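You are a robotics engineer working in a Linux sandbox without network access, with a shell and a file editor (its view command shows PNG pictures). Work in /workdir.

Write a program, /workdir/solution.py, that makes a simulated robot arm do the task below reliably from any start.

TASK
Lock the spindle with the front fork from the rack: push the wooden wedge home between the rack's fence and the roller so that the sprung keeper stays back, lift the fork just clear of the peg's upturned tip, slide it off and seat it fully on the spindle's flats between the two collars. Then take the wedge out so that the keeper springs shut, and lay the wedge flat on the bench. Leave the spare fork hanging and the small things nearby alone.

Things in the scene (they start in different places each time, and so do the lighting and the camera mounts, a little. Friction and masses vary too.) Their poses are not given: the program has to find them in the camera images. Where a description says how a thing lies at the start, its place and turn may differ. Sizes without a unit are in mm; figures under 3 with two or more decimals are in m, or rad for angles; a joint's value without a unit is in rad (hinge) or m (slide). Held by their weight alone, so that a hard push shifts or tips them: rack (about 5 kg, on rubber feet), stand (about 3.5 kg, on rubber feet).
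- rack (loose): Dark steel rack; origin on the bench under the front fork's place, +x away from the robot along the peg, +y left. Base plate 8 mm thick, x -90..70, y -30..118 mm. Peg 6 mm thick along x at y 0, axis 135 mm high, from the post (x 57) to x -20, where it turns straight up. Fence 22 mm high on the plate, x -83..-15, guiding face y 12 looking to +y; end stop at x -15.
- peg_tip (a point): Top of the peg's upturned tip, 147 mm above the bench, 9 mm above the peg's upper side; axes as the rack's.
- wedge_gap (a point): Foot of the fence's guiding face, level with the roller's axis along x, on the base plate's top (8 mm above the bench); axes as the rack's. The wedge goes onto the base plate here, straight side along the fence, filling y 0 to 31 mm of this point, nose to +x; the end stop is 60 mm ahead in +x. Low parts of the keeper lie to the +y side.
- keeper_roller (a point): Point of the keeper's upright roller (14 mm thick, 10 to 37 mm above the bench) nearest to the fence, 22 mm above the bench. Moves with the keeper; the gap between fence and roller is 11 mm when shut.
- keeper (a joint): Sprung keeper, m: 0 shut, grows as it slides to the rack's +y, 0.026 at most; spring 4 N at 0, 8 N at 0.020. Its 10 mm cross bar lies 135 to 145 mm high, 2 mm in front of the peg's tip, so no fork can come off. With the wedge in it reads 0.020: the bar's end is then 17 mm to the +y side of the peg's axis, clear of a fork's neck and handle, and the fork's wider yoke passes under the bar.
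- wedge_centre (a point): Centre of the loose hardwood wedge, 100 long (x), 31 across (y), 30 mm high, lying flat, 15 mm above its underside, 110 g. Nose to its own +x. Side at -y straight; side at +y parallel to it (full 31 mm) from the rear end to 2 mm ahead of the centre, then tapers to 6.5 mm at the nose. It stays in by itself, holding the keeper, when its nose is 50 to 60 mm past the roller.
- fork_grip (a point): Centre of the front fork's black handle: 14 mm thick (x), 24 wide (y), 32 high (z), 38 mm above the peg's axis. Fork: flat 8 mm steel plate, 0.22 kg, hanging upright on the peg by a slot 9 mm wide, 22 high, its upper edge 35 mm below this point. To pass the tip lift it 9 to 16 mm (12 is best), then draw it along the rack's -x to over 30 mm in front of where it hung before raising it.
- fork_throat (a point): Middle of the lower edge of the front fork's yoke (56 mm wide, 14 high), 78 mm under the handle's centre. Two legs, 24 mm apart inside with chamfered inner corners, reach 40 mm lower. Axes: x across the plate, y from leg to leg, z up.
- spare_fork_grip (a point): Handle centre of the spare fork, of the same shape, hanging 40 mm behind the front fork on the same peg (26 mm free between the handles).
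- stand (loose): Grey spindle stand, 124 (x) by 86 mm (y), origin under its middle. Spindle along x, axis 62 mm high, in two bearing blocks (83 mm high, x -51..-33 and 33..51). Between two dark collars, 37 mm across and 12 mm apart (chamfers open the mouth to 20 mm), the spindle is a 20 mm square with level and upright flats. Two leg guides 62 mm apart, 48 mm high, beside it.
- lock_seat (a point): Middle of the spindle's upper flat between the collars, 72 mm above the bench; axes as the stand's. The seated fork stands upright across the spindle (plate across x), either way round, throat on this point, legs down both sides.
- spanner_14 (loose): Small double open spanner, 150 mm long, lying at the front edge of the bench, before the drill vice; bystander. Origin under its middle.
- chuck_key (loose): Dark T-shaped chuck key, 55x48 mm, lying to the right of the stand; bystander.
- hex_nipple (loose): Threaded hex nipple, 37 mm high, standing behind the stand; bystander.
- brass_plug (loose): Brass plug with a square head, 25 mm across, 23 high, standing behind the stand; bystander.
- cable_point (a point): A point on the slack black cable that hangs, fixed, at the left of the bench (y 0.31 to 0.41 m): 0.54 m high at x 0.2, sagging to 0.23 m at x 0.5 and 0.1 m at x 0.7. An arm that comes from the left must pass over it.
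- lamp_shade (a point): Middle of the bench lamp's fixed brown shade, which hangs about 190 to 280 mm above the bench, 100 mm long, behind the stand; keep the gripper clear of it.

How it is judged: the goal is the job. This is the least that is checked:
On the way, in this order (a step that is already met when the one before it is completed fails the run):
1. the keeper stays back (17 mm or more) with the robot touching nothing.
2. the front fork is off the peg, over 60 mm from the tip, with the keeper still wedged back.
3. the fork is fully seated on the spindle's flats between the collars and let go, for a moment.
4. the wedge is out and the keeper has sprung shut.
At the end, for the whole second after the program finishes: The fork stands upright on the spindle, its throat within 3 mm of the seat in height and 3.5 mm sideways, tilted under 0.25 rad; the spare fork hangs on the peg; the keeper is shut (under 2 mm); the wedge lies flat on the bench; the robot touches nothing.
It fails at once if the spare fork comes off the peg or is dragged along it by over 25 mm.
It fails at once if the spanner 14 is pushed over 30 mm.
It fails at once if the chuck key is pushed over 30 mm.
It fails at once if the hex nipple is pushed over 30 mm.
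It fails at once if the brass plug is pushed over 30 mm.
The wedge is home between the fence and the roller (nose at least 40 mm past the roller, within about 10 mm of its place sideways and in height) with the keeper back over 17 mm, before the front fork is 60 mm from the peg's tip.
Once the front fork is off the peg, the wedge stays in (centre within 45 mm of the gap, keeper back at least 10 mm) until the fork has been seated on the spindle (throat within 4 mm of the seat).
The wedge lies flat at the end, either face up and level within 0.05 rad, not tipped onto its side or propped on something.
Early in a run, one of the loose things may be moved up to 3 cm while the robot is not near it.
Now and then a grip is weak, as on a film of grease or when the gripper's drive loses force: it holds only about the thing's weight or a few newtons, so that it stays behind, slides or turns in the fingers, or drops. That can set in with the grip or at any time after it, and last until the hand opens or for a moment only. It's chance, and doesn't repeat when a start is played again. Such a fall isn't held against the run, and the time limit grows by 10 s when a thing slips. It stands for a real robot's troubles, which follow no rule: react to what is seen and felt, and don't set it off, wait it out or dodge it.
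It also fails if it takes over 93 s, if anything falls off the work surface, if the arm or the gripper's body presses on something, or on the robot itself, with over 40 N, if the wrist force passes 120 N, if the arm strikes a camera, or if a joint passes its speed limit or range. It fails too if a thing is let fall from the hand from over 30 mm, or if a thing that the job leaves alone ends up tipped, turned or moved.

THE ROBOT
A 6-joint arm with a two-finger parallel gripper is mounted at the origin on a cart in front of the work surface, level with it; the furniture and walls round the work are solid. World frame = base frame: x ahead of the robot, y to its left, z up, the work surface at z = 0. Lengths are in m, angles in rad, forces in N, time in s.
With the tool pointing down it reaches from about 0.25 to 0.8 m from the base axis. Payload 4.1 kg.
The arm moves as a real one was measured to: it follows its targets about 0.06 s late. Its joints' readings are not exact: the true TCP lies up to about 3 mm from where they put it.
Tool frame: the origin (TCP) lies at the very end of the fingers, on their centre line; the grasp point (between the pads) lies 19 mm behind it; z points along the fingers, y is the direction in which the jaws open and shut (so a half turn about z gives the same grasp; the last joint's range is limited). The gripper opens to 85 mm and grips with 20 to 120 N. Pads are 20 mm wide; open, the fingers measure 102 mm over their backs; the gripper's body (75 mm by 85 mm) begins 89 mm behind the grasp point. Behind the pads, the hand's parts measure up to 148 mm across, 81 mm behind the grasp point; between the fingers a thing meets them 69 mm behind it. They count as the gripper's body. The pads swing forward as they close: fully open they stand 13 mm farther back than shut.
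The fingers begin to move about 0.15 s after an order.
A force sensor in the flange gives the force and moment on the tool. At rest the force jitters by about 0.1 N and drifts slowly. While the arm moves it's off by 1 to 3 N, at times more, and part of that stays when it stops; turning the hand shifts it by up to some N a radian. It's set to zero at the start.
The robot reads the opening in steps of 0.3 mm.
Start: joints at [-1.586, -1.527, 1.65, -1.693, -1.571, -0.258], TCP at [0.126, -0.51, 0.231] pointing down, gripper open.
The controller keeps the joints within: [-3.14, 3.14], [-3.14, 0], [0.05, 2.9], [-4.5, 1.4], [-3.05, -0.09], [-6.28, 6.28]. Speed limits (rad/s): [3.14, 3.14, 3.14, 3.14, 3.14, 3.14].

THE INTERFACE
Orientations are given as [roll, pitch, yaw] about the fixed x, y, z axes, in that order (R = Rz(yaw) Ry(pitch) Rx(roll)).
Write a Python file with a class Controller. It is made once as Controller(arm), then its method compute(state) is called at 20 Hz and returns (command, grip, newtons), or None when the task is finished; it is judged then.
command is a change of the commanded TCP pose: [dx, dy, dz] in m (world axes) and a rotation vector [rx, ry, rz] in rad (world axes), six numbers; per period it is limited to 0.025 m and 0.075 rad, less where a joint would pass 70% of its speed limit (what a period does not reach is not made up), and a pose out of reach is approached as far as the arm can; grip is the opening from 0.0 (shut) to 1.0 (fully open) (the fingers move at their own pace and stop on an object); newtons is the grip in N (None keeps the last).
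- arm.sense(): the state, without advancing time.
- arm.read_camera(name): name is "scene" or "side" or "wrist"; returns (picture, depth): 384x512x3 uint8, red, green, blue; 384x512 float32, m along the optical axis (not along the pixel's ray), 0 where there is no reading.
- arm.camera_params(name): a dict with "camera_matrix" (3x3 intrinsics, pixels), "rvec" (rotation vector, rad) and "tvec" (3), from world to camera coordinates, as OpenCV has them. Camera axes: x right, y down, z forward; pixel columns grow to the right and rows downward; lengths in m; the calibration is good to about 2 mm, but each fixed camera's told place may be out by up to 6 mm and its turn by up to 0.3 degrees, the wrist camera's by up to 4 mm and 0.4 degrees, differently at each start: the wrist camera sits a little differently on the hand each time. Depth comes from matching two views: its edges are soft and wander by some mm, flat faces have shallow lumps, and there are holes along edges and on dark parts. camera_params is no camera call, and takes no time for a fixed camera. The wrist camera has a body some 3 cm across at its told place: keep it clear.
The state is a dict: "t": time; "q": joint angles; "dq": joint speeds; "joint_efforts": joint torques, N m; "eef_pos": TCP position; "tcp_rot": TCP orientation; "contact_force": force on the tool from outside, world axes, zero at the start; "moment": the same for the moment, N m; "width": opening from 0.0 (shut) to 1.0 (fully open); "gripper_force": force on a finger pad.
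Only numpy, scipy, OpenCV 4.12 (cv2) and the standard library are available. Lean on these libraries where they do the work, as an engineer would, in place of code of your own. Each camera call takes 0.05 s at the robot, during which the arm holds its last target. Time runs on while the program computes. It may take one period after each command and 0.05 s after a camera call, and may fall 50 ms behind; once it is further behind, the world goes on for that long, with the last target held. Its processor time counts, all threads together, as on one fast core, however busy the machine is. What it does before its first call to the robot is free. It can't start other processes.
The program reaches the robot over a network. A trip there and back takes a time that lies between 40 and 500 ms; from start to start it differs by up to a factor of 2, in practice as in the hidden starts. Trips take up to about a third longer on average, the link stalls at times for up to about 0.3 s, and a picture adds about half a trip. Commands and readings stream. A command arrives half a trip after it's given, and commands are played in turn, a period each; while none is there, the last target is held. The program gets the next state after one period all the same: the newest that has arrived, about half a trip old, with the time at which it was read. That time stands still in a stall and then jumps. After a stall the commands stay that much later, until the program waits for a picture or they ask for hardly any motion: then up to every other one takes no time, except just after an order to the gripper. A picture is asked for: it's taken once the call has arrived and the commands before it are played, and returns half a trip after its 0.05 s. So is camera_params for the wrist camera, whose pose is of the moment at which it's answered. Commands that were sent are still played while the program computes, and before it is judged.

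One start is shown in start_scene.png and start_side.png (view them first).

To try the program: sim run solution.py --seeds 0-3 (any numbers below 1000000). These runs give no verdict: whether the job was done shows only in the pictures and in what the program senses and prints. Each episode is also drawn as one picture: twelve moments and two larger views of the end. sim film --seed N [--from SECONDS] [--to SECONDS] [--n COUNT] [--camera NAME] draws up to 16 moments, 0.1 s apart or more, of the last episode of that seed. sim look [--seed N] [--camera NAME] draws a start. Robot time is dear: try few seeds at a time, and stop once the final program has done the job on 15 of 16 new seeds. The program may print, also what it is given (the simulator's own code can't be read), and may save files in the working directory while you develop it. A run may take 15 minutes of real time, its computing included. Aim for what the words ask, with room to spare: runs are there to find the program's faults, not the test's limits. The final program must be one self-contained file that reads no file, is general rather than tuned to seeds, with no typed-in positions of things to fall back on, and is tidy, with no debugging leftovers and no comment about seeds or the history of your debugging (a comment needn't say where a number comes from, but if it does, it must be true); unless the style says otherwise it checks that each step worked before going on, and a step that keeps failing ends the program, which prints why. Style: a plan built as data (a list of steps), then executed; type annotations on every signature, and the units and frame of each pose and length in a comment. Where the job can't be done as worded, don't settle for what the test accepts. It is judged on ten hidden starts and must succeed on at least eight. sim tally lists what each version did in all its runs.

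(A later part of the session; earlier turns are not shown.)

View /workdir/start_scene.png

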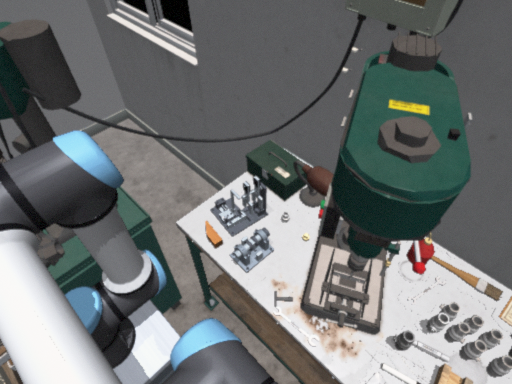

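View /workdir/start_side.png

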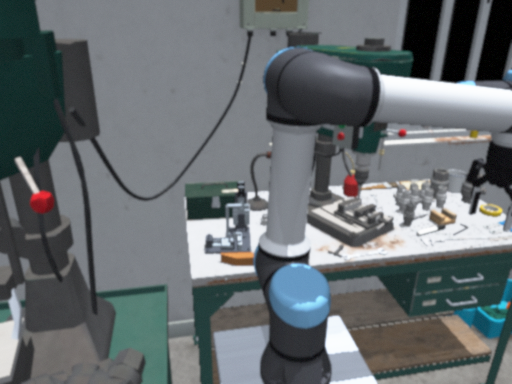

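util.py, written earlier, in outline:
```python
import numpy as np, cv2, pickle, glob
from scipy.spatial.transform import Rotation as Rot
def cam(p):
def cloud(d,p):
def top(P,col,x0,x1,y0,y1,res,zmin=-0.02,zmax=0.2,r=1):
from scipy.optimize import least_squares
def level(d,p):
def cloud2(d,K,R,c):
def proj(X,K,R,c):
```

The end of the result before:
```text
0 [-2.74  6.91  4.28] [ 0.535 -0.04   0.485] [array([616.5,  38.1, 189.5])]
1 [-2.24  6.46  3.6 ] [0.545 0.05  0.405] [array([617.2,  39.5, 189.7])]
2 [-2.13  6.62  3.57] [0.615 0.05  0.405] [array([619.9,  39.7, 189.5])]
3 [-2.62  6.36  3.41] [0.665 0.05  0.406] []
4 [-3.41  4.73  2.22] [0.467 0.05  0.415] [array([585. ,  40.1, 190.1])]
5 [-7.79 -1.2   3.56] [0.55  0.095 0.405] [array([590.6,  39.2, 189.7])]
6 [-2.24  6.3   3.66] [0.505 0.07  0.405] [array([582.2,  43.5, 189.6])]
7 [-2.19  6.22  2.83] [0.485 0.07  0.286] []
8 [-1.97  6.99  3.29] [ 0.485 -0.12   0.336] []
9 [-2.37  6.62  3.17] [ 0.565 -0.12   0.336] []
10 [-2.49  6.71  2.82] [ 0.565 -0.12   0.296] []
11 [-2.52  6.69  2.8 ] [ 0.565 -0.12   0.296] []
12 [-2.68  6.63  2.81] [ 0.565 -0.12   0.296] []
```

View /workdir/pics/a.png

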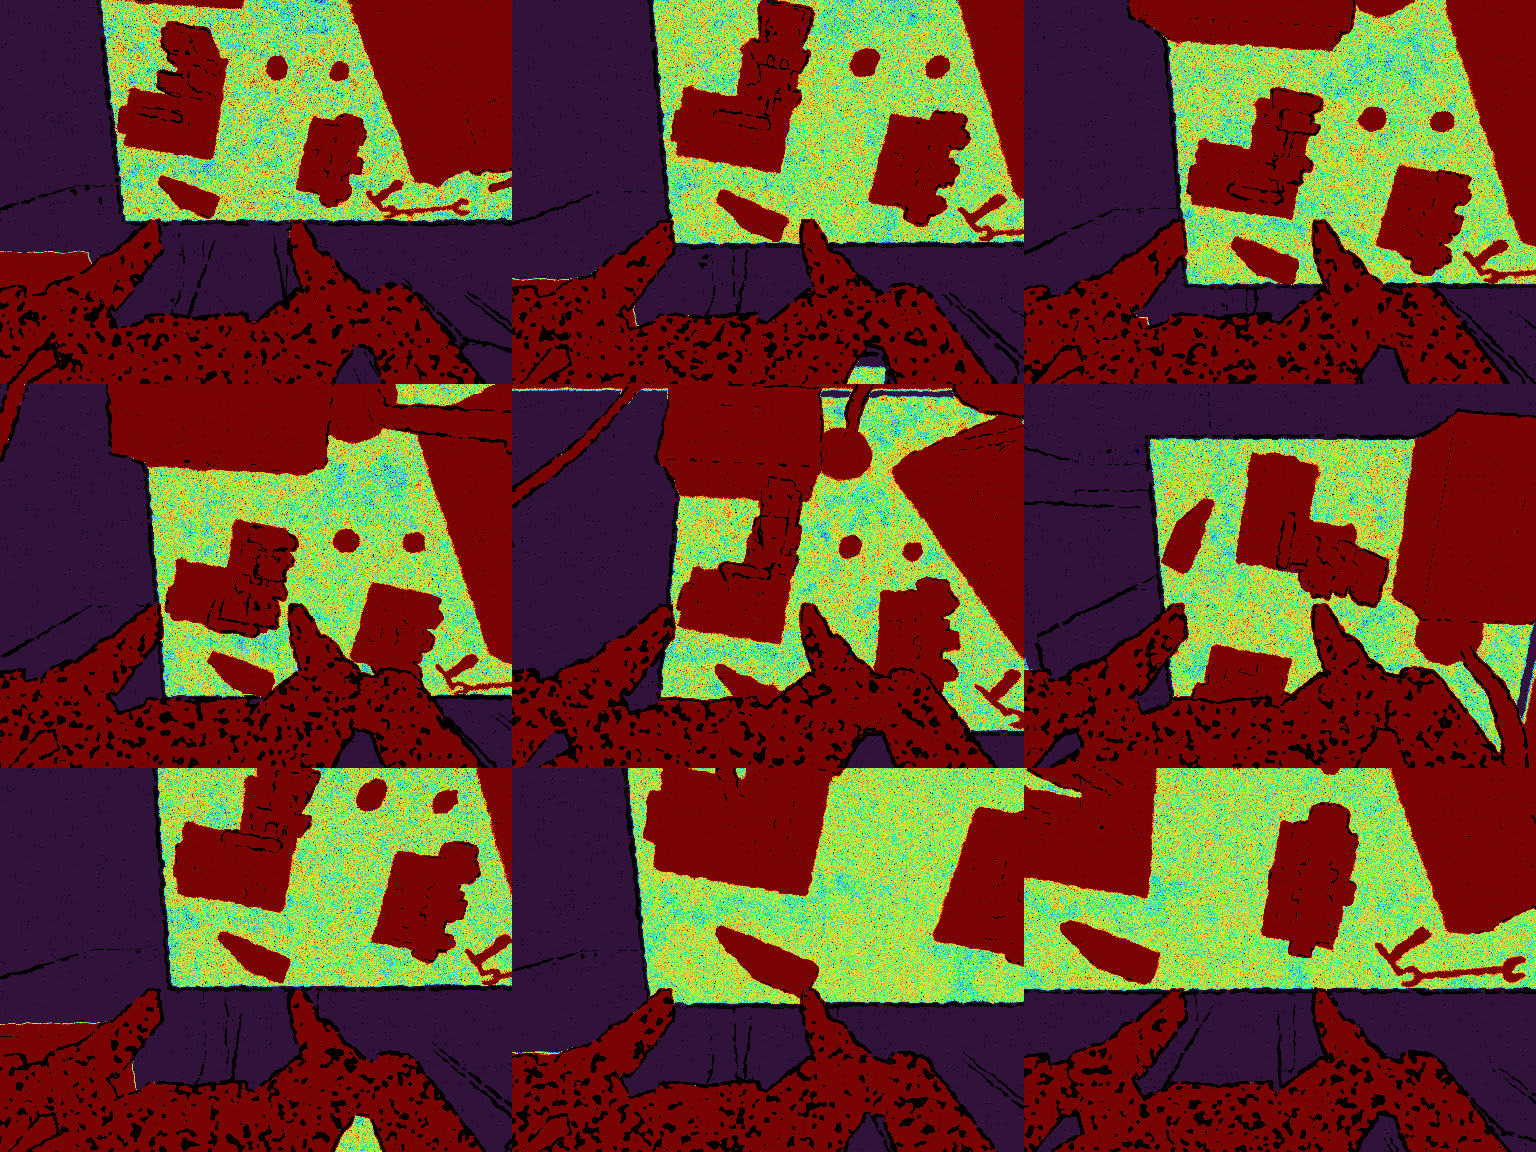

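```bash
cd /workdir; cat > v5.py <<'E'
from util import *
rows=[]
fs=[pickle.load(open(f,'rb'))['wrist'] for f in sorted(glob.glob('data/p0_*'))]
o=pickle.load(open(glob.glob('data/p1_*')[0],'rb'))
fs=fs[:3]+[o['shots'][9][:3]]
st=o['shots'][9][3];K,R,c=cam(o['shots'][9][2]);Rt=Rot.from_euler('xyz',st['tcp_rot']).as_matrix();Rm=Rt.T@R;cm=Rt.T@(c-st['eef_pos']);print(Rm,cm)
for im,d,p in fs:
    g=(255*(im[...,::-1]/255.)**0.6).astype(np.uint8);row=[]
    for x0,s in ((80,-1),(270,1)):
        a=cv2.resize(g[210:310,x0:x0+95],None,fx=8,fy=8,interpolation=cv2.INTER_CUBIC)
        X=np.array([[10,42.5*s,-13],[-10,42.5*s,-13],[-10,42.5*s,-50.5],[10,42.5*s,-50.5],[10,42.5*s,-13],[10,50*s,-13],[10,50*s,-50.5]])/1000
        uv=(proj(X,K,Rm,cm)-[x0,210]+.5)*8-.5
        cv2.polylines(a,[uv.round().astype(np.int32)],False,(0,0,255));row.append(a)
    rows.append(np.hstack(row))
cv2.imwrite('pics/a.png',np.vstack([np.hstack(rows[:2]),np.hstack(rows[2:])])[:, :])
pose=(0.580,0.0435,-0.175)
ims=[]
for i,z in ((7,8),(7,30),(2,8)):
    im,d,p,st=o['shots'][i];K,R,c,k=level(d*1.007,p)
    ims.append(rect(im,K,R,c,pose,z,-100,80,-40,130,0.22))
cv2.imwrite('pics/b.png',np.hstack(ims))
E
python3 v5.py
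```

View /workdir/pics/a.png

View /workdir/pics/b.png

```text
[[-6.02623868e-04 -9.75457104e-01 -2.20188727e-01]
 [ 9.99999208e-01 -3.44506431e-04 -1.21065301e-03]
 [ 1.10508365e-03 -2.20189282e-01  9.75456539e-01]] [ 0.06505405  0.02002443 -0.18895949]
```

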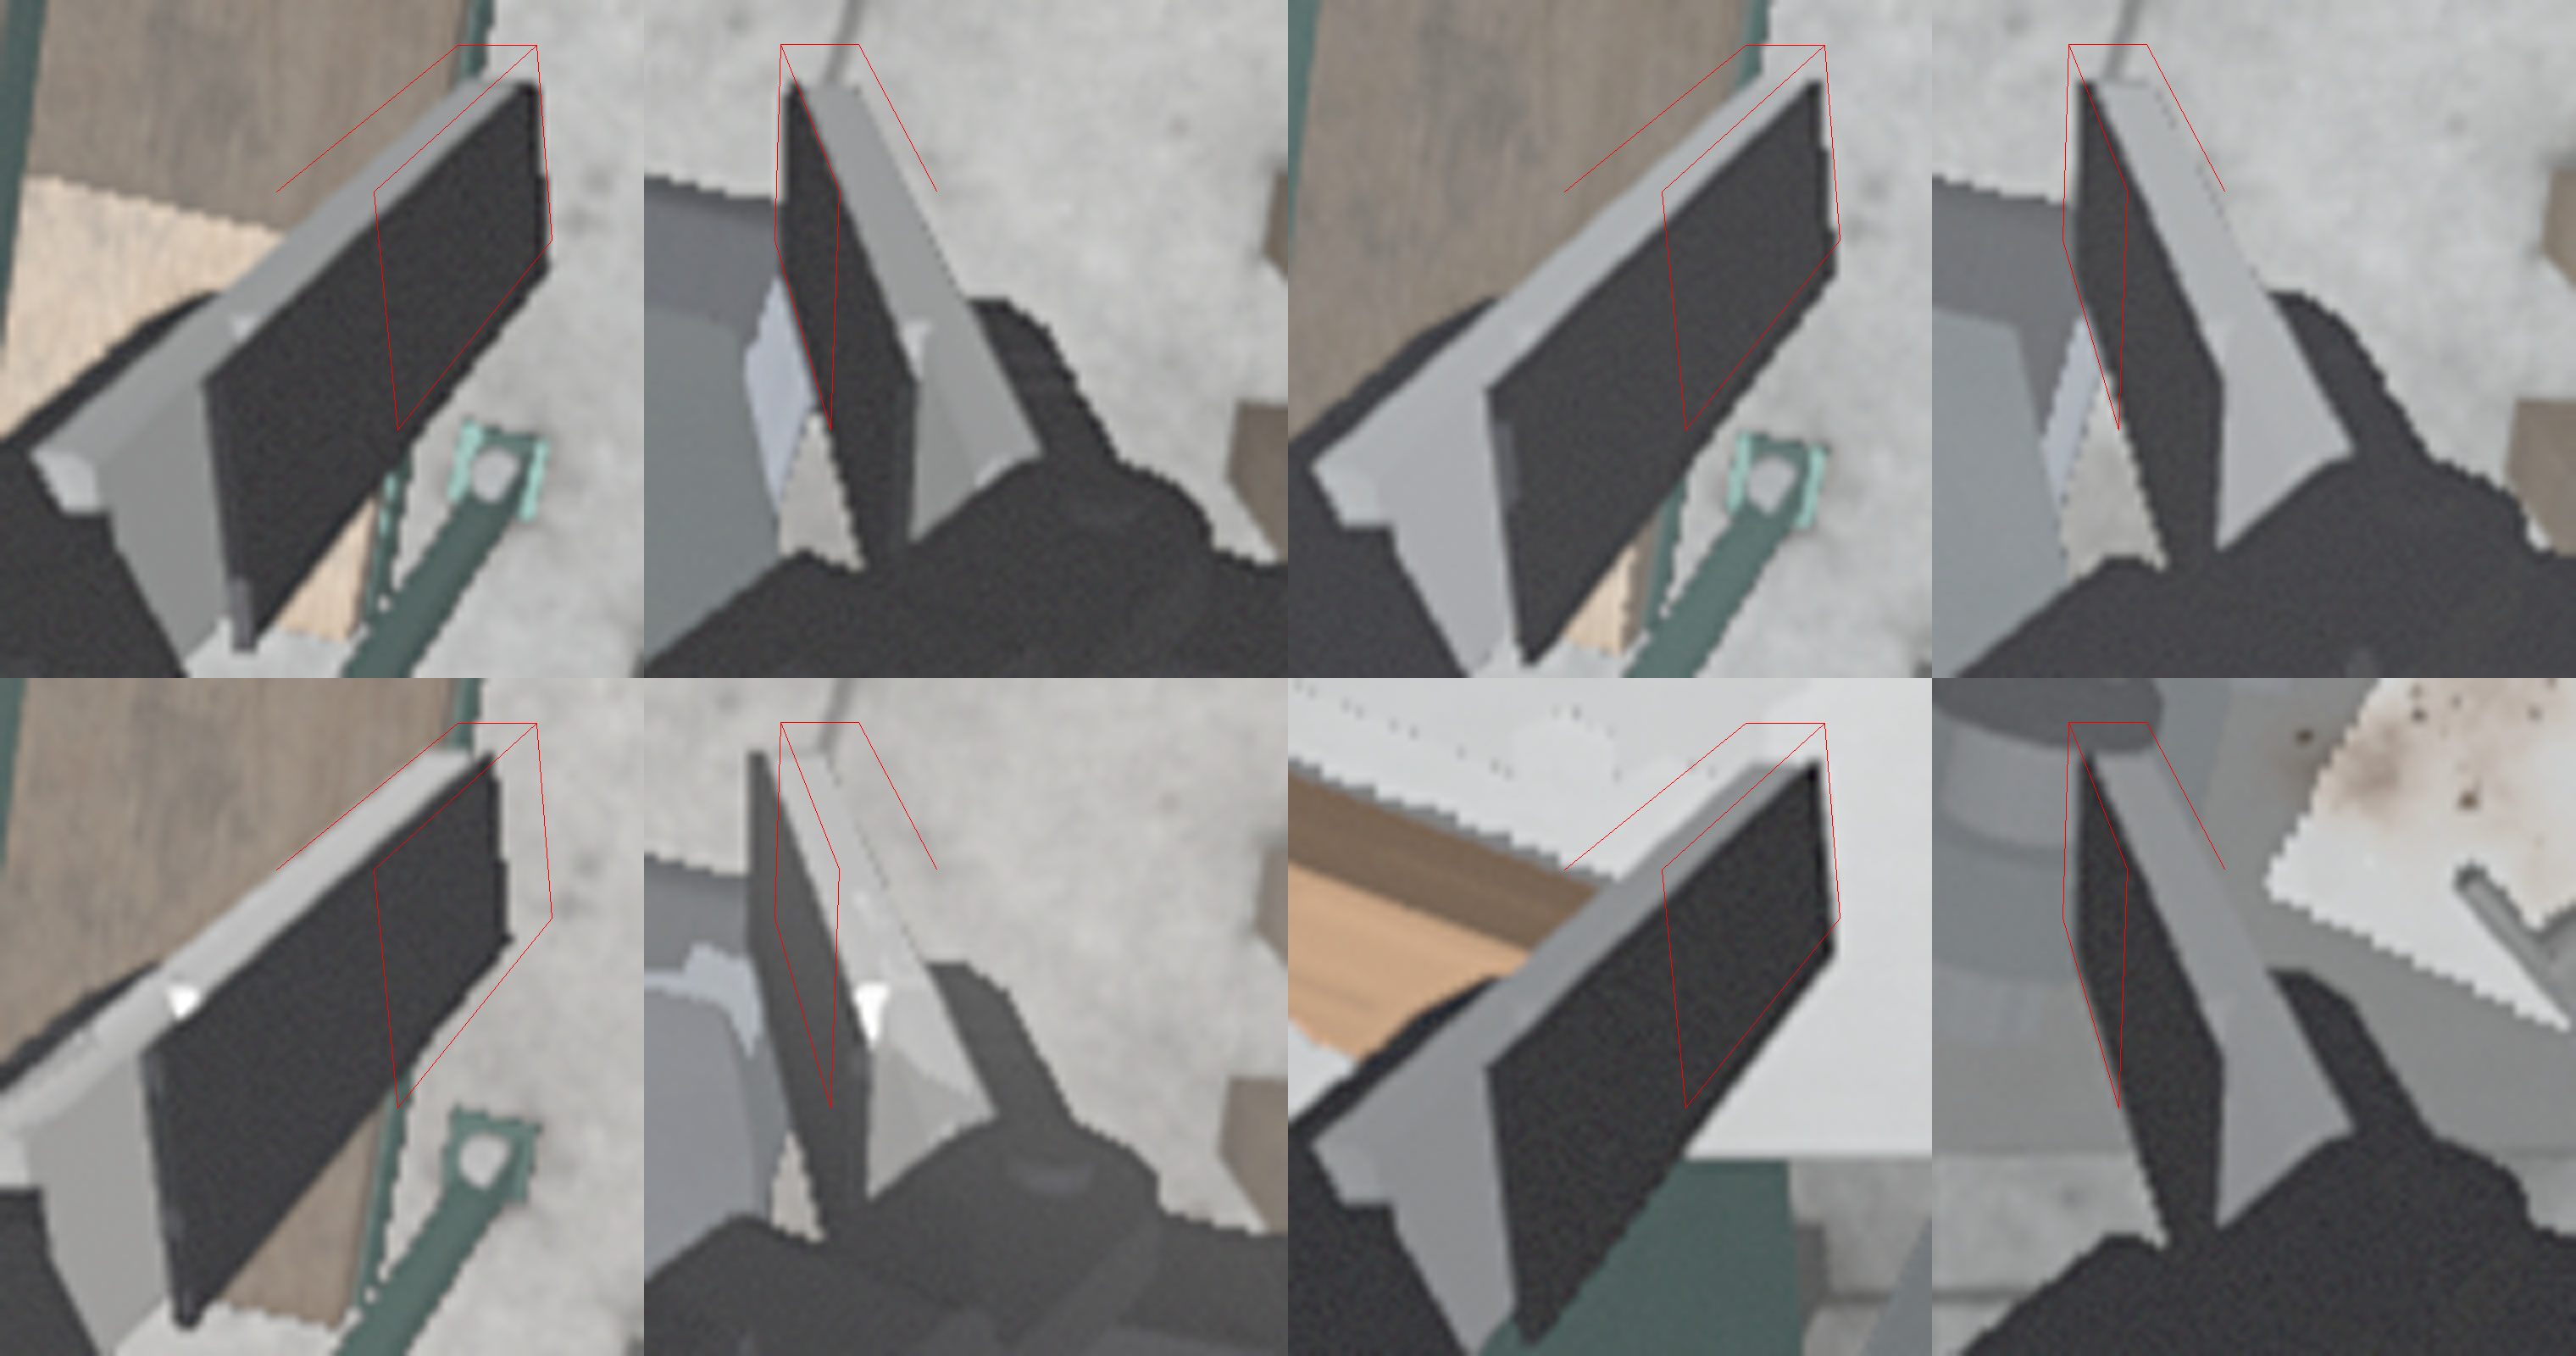

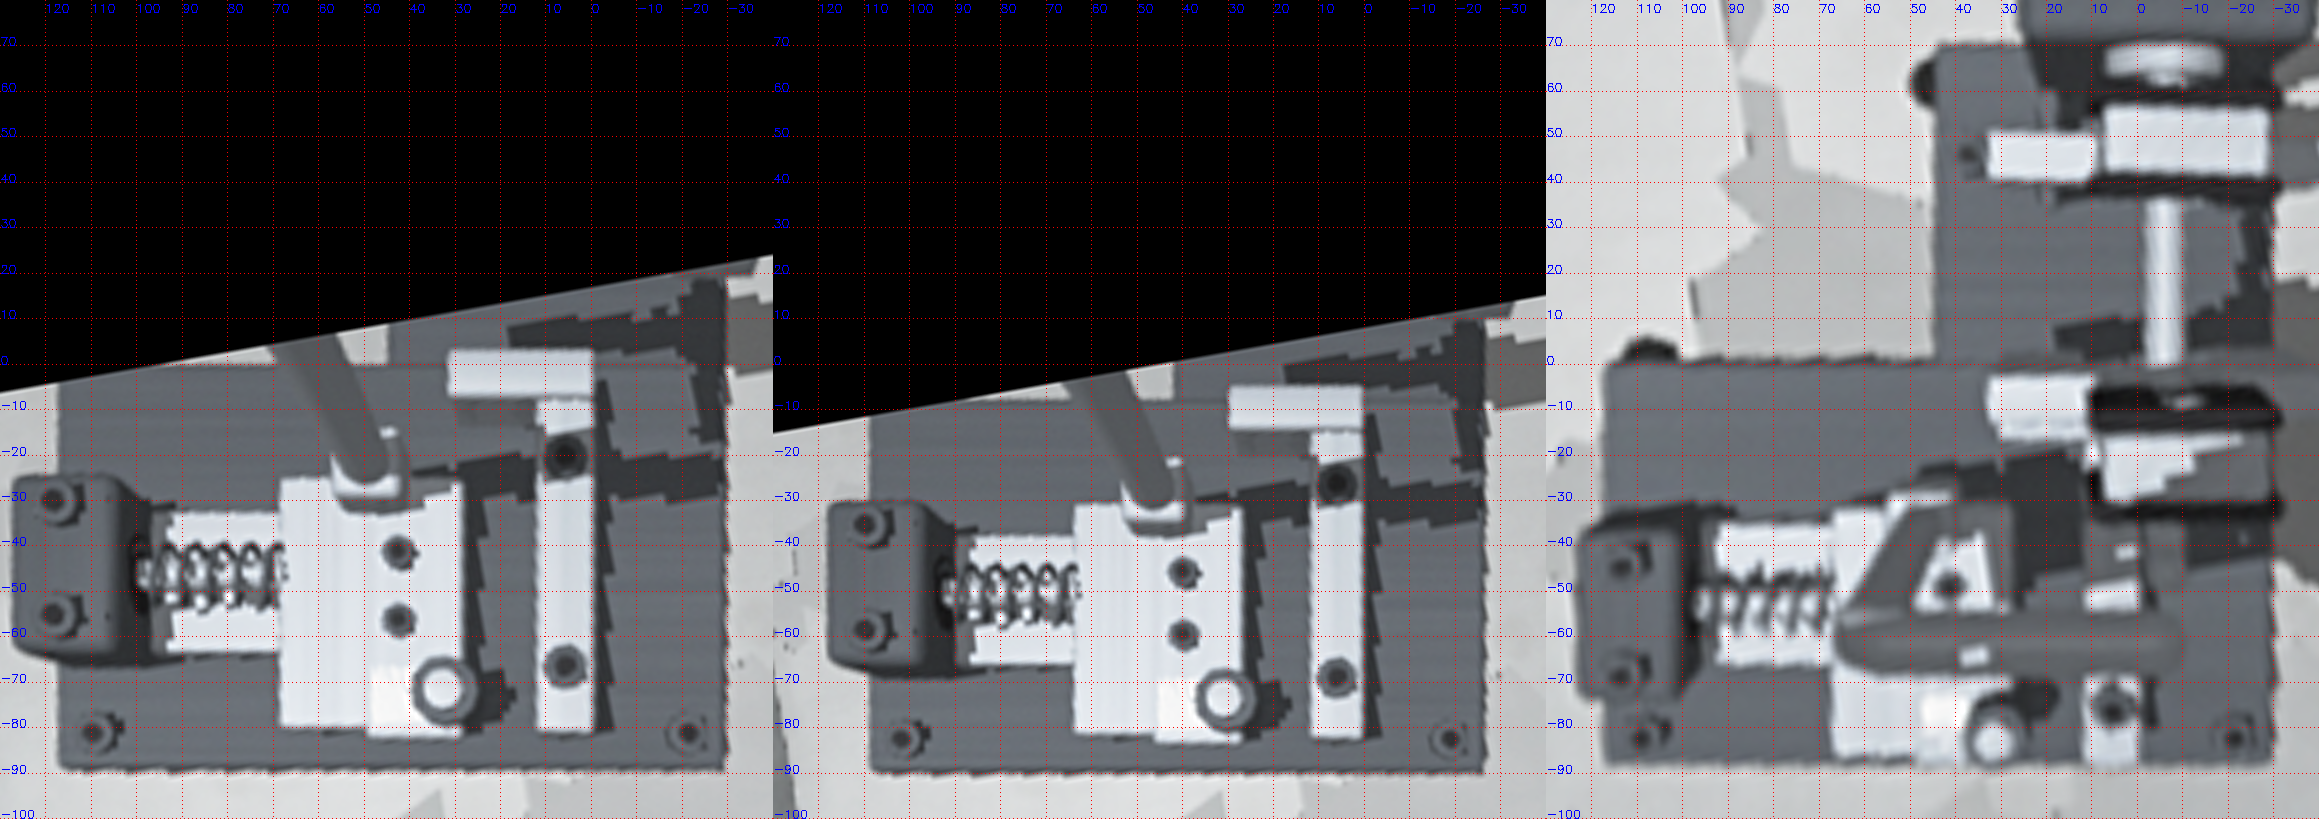

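```bash
cd /workdir; cat > v6.py <<'E'
from util import *
o=pickle.load(open(glob.glob('data/p1_*')[0],'rb'))
im,d,p,st=o['shots'][8];K,R,c,k=level(d*1.007,p);P=cloud2(d*1.007,K,R,c)
print(P[116,292],P[58,300],P[160,286])
pose=(P[116,292][0],P[116,292][1],-0.2)
ims=[]
for i,z in ((8,10),(8,48),(8,62),(8,72)):
    im,d,p,st=o['shots'][i];K,R,c,k=level(d*1.007,p)
    ims.append(rect(im,K,R,c,pose,z,-85,85,-55,55,0.2))
cv2.imwrite('pics/b.png',np.hstack(ims))
L=(P-[pose[0],pose[1],0])@Rot.from_euler('z',pose[2]).as_matrix()*1000
for y in (0,20,30,36,40):
  print(y,[(x,round(float(np.median(L[...,2][(abs(L[...,0]-x)<1.5)&(abs(L[...,1]-y)<1.5)&(d>0)])),1)) for x in range(-80,80,5)])
E
python3 v6.py 2>/dev/null; for s in $(seq 10 33); do sim look --seed $s --camera scene >/dev/null; done; ls pics; python3 -c "
import cv2,numpy as np
ims=[cv2.resize(cv2.imread('pics/look_%d.png'%i)[140:330,160:350],None,fx=2,fy=2,interpolation=cv2.INTER_CUBIC) for i in range(6,30)]
cv2.imwrite('pics/a.png',np.vstack([np.hstack(ims[i:i+6]) for i in range(0,24,6)]))"
```

View /workdir/pics/a.png

View /workdir/pics/b.png

```text
[ 0.49713945 -0.15553664  0.07162994] [ 0.54363317 -0.15956866  0.0817858 ] [ 0.45835494 -0.149744    0.08260427]
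0 [(-80, 266.2), (-75, 266.1), (-70, 264.3), (-65, 264.3), (-60, 73.6), (-55, 73.8), (-50, 81.9), (-45, 82.6), (-40, 82.6), (-35, 81.8), (-30, 72.6), (-25, 72.8), (-20, 73.4), (-15, 79.3), (-10, 79.7), (-5, 72.3), (0, 72.4), (5, 75.2), (10, 80.3), (15, 76.4), (20, 73.6), (25, 73.2), (30, 72.5), (35, 82.8), (40, 83.1), (45, 82.6), (50, 80.5), (55, 77.8), (60, 78.9), (65, 71.7), (70, nan), (75, 48.4)]
20 [(-80, -0.4), (-75, -0.3), (-70, 286.5), (-65, 285.0), (-60, 12.3), (-55, 34.4), (-50, 66.1), (-45, 69.9), (-40, 70.0), (-35, 63.8), (-30, 9.8), (-25, 10.5), (-20, 10.6), (-15, 10.4), (-10, 10.6), (-5, 9.8), (0, 9.6), (5, 9.9), (10, 10.4), (15, 10.3), (20, 10.2), (25, 9.9), (30, 24.9), (35, 69.5), (40, 68.5), (45, 69.7), (50, 61.9), (55, nan), (60, nan), (65, 6.5), (70, 0.1), (75, 0.6)]
30 [(-80, 0.4), (-75, 267.9), (-70, 279.7), (-65, 286.3), (-60, 10.8), (-55, 19.0), (-50, 20.8), (-45, 24.2), (-40, 25.3), (-35, 18.2), (-30, 10.5), (-25, 10.7), (-20, 10.2), (-15, 10.2), (-10, 15.7), (-5, 11.7), (0, 14.1), (5, 28.1), (10, 19.2), (15, 10.8), (20, 9.6), (25, 10.3), (30, 10.3), (35, 22.6), (40, 39.6), (45, 45.6), (50, 34.4), (55, 16.9), (60, 12.0), (65, 1.0), (70, -0.6), (75, 0.2)]
36 [(-80, 261.4), (-75, 270.7), (-70, -0.2), (-65, 4.0), (-60, 11.0), (-55, 14.1), (-50, 12.8), (-45, 10.1), (-40, 10.2), (-35, 9.9), (-30, 10.4), (-25, 9.9), (-20, 10.2), (-15, 12.0), (-10, 47.5), (-5, 47.9), (0, 48.5), (5, 48.9), (10, 41.8), (15, 17.3), (20, 10.0), (25, 10.1), (30, 9.8), (35, 10.6), (40, 11.0), (45, 11.7), (50, 14.6), (55, 12.1), (60, 8.6), (65, 0.7), (70, 0.4), (75, -0.2)]
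40 [(-80, 276.8), (-75, -0.4), (-70, 0.3), (-65, 1.3), (-60, 9.0), (-55, 11.5), (-50, 11.2), (-45, 9.9), (-40, 10.3), (-35, 10.1), (-30, 10.3), (-25, 9.4), (-20, 9.6), (-15, 10.6), (-10, 44.7), (-5, 47.5), (0, 47.0), (5, 47.6), (10, 32.2), (15, 11.7), (20, 10.5), (25, 10.5), (30, 10.7), (35, 10.6), (40, 10.2), (45, 11.1), (50, 14.0), (55, 10.2), (60, 8.1), (65, 1.0), (70, 0.2), (75, 0.3)]
a.png
b.png
film_5_0.png
look_1.png
look_10.png
look_11.png
look_12.png
look_13.png
look_14.png
look_15.png
look_16.png
look_17.png
look_18.png
look_19.png
look_2.png
look_20.png
look_21.png
look_22.png
look_23.png
look_24.png
look_25.png
look_26.png
look_27.png
look_28.png
look_29.png
look_3.png
look_4.png
look_5.png
look_6.png
look_7.png
look_8.png
look_9.png
```

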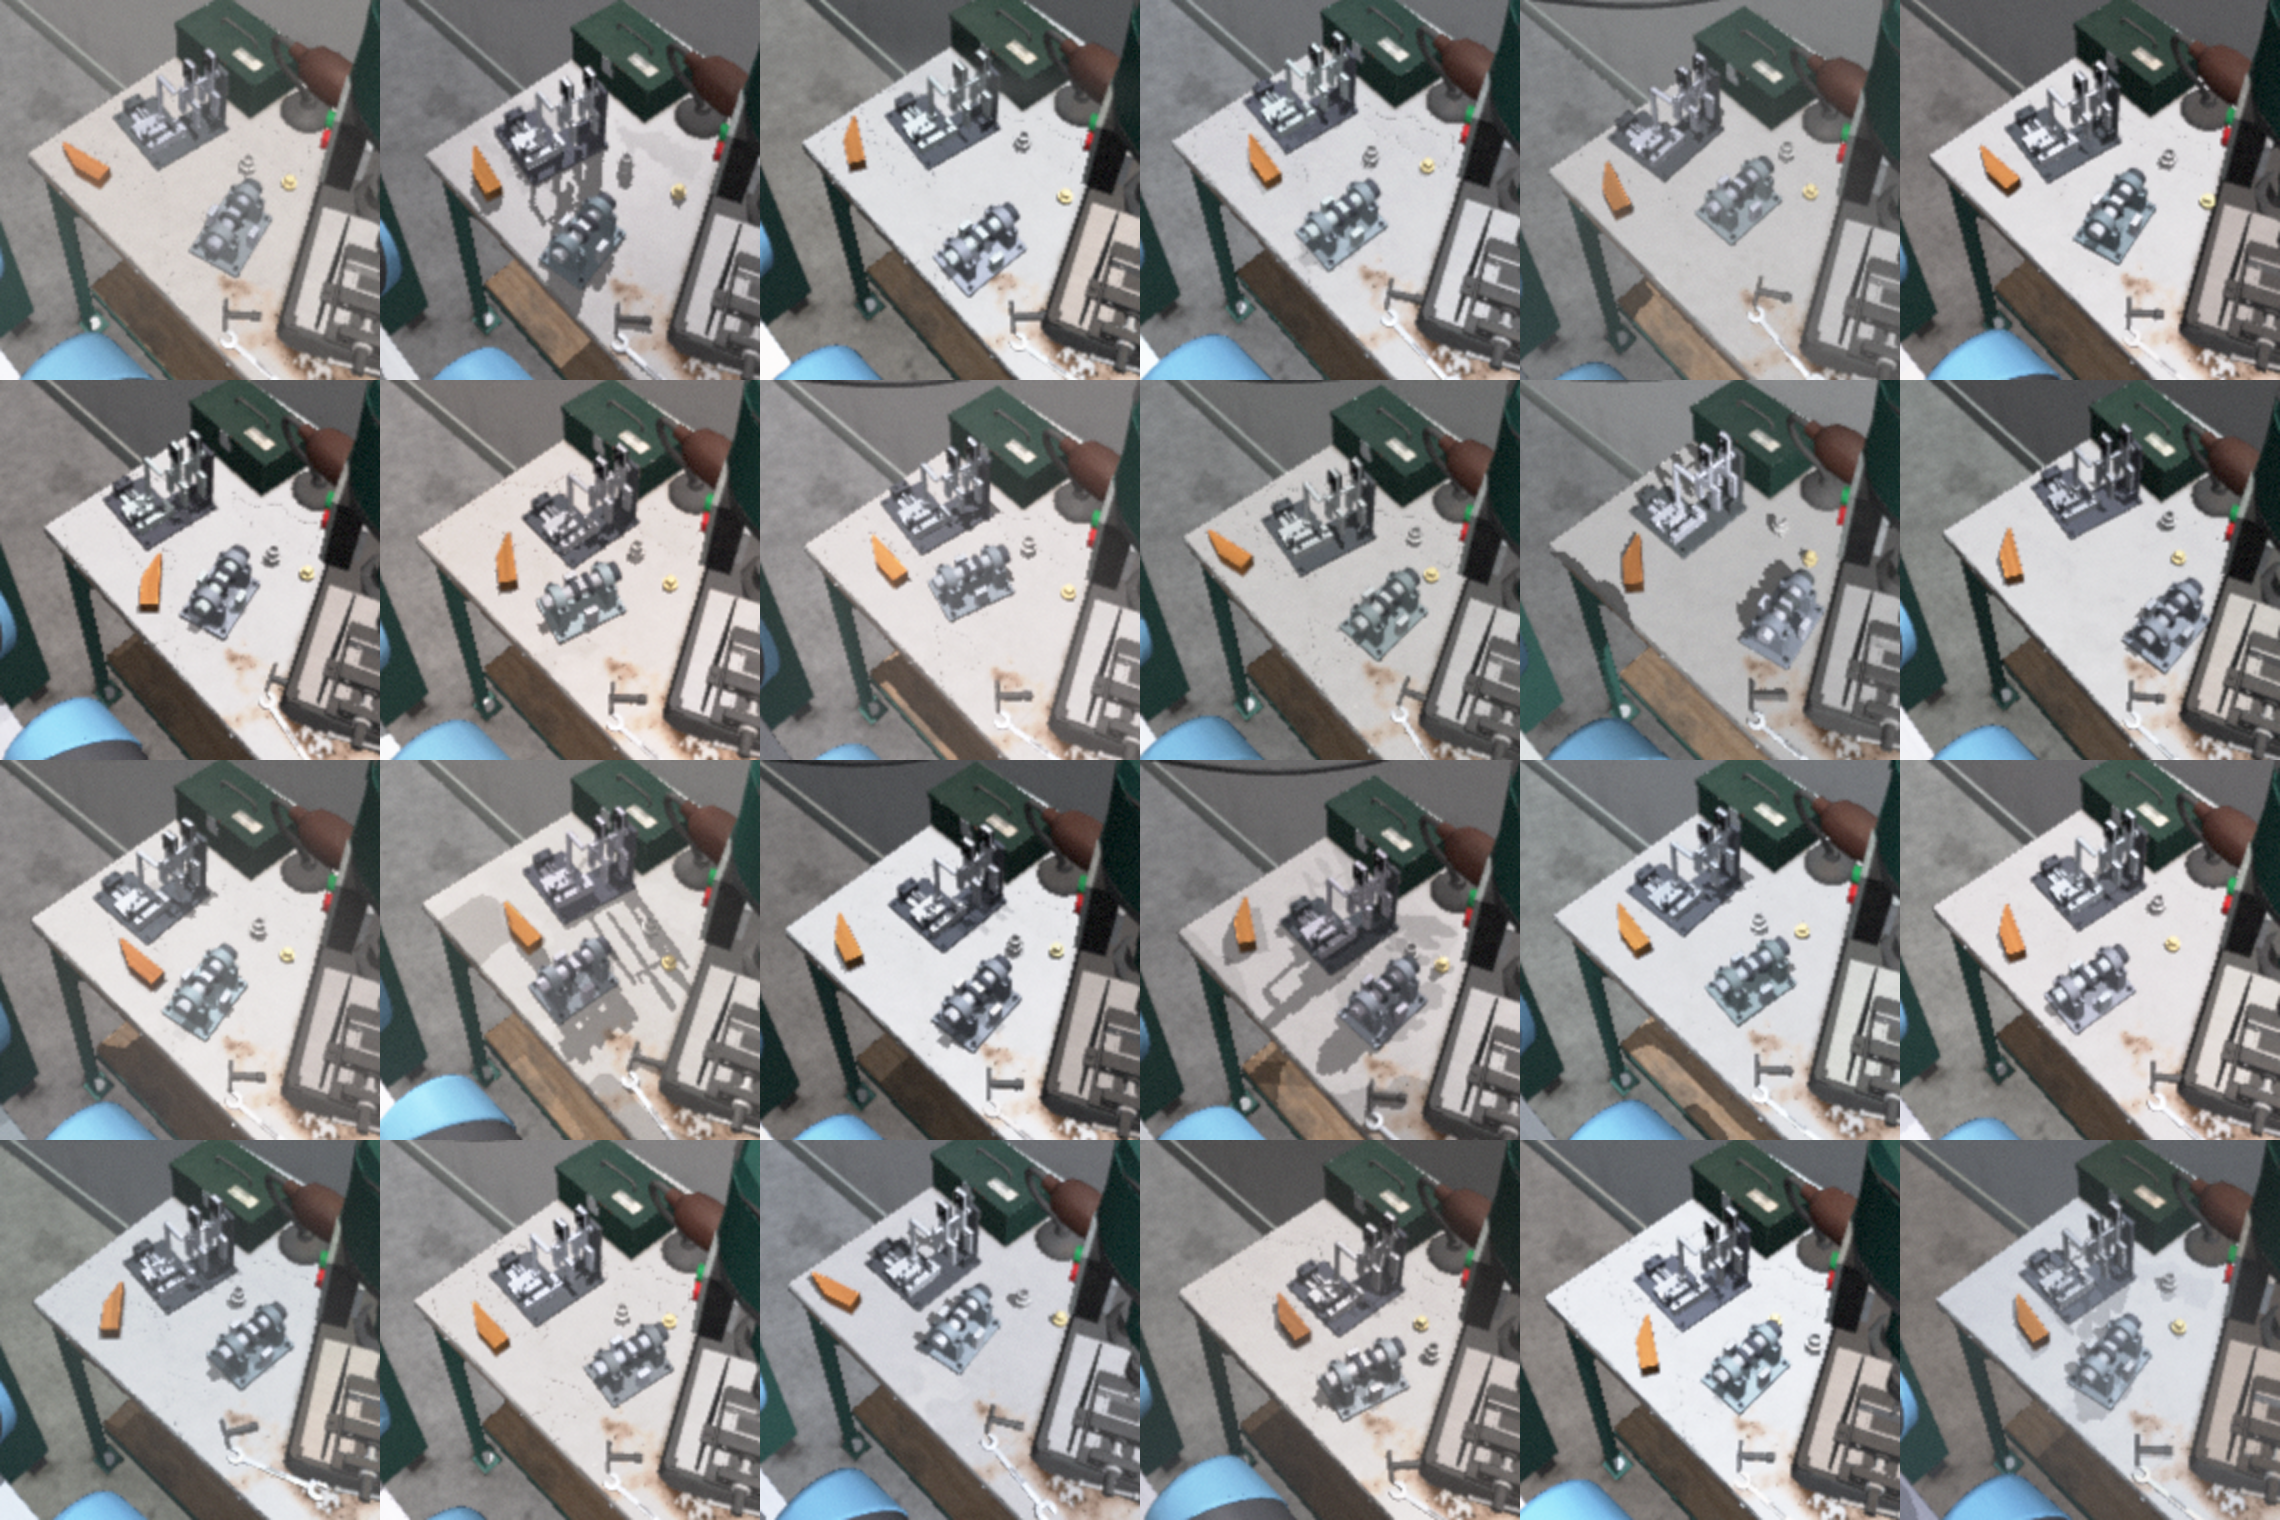

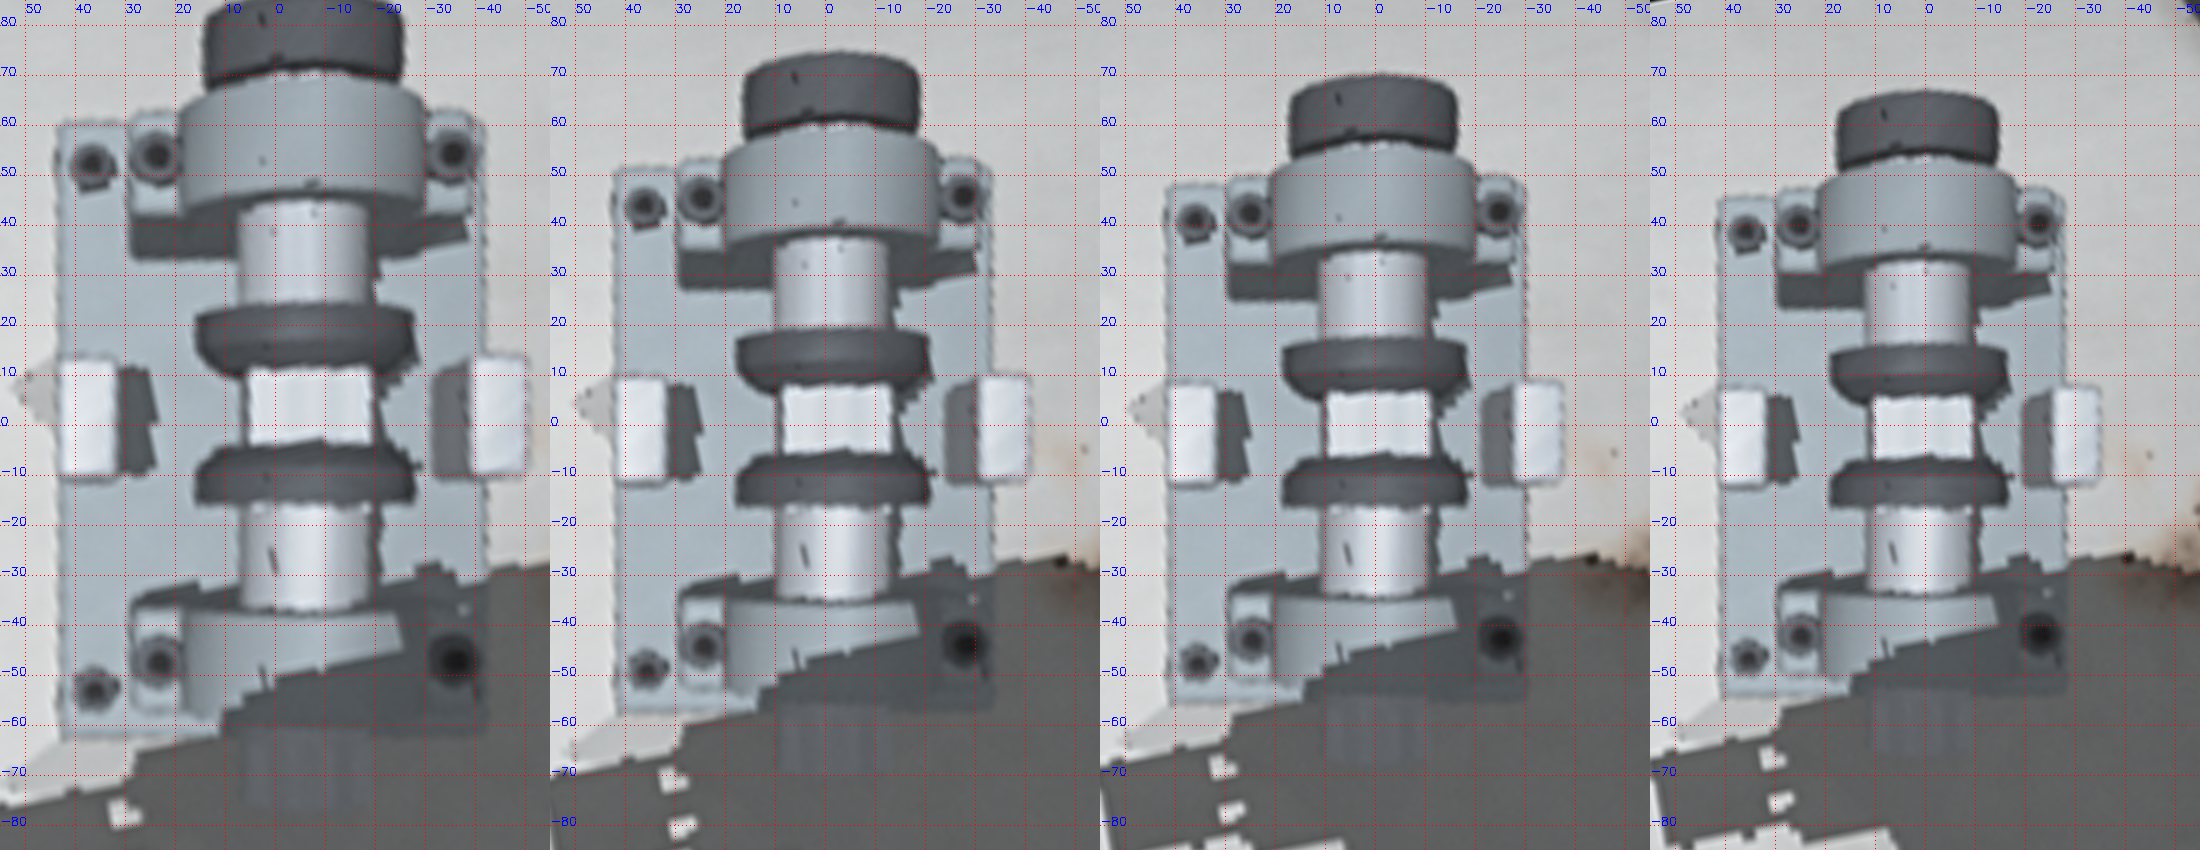

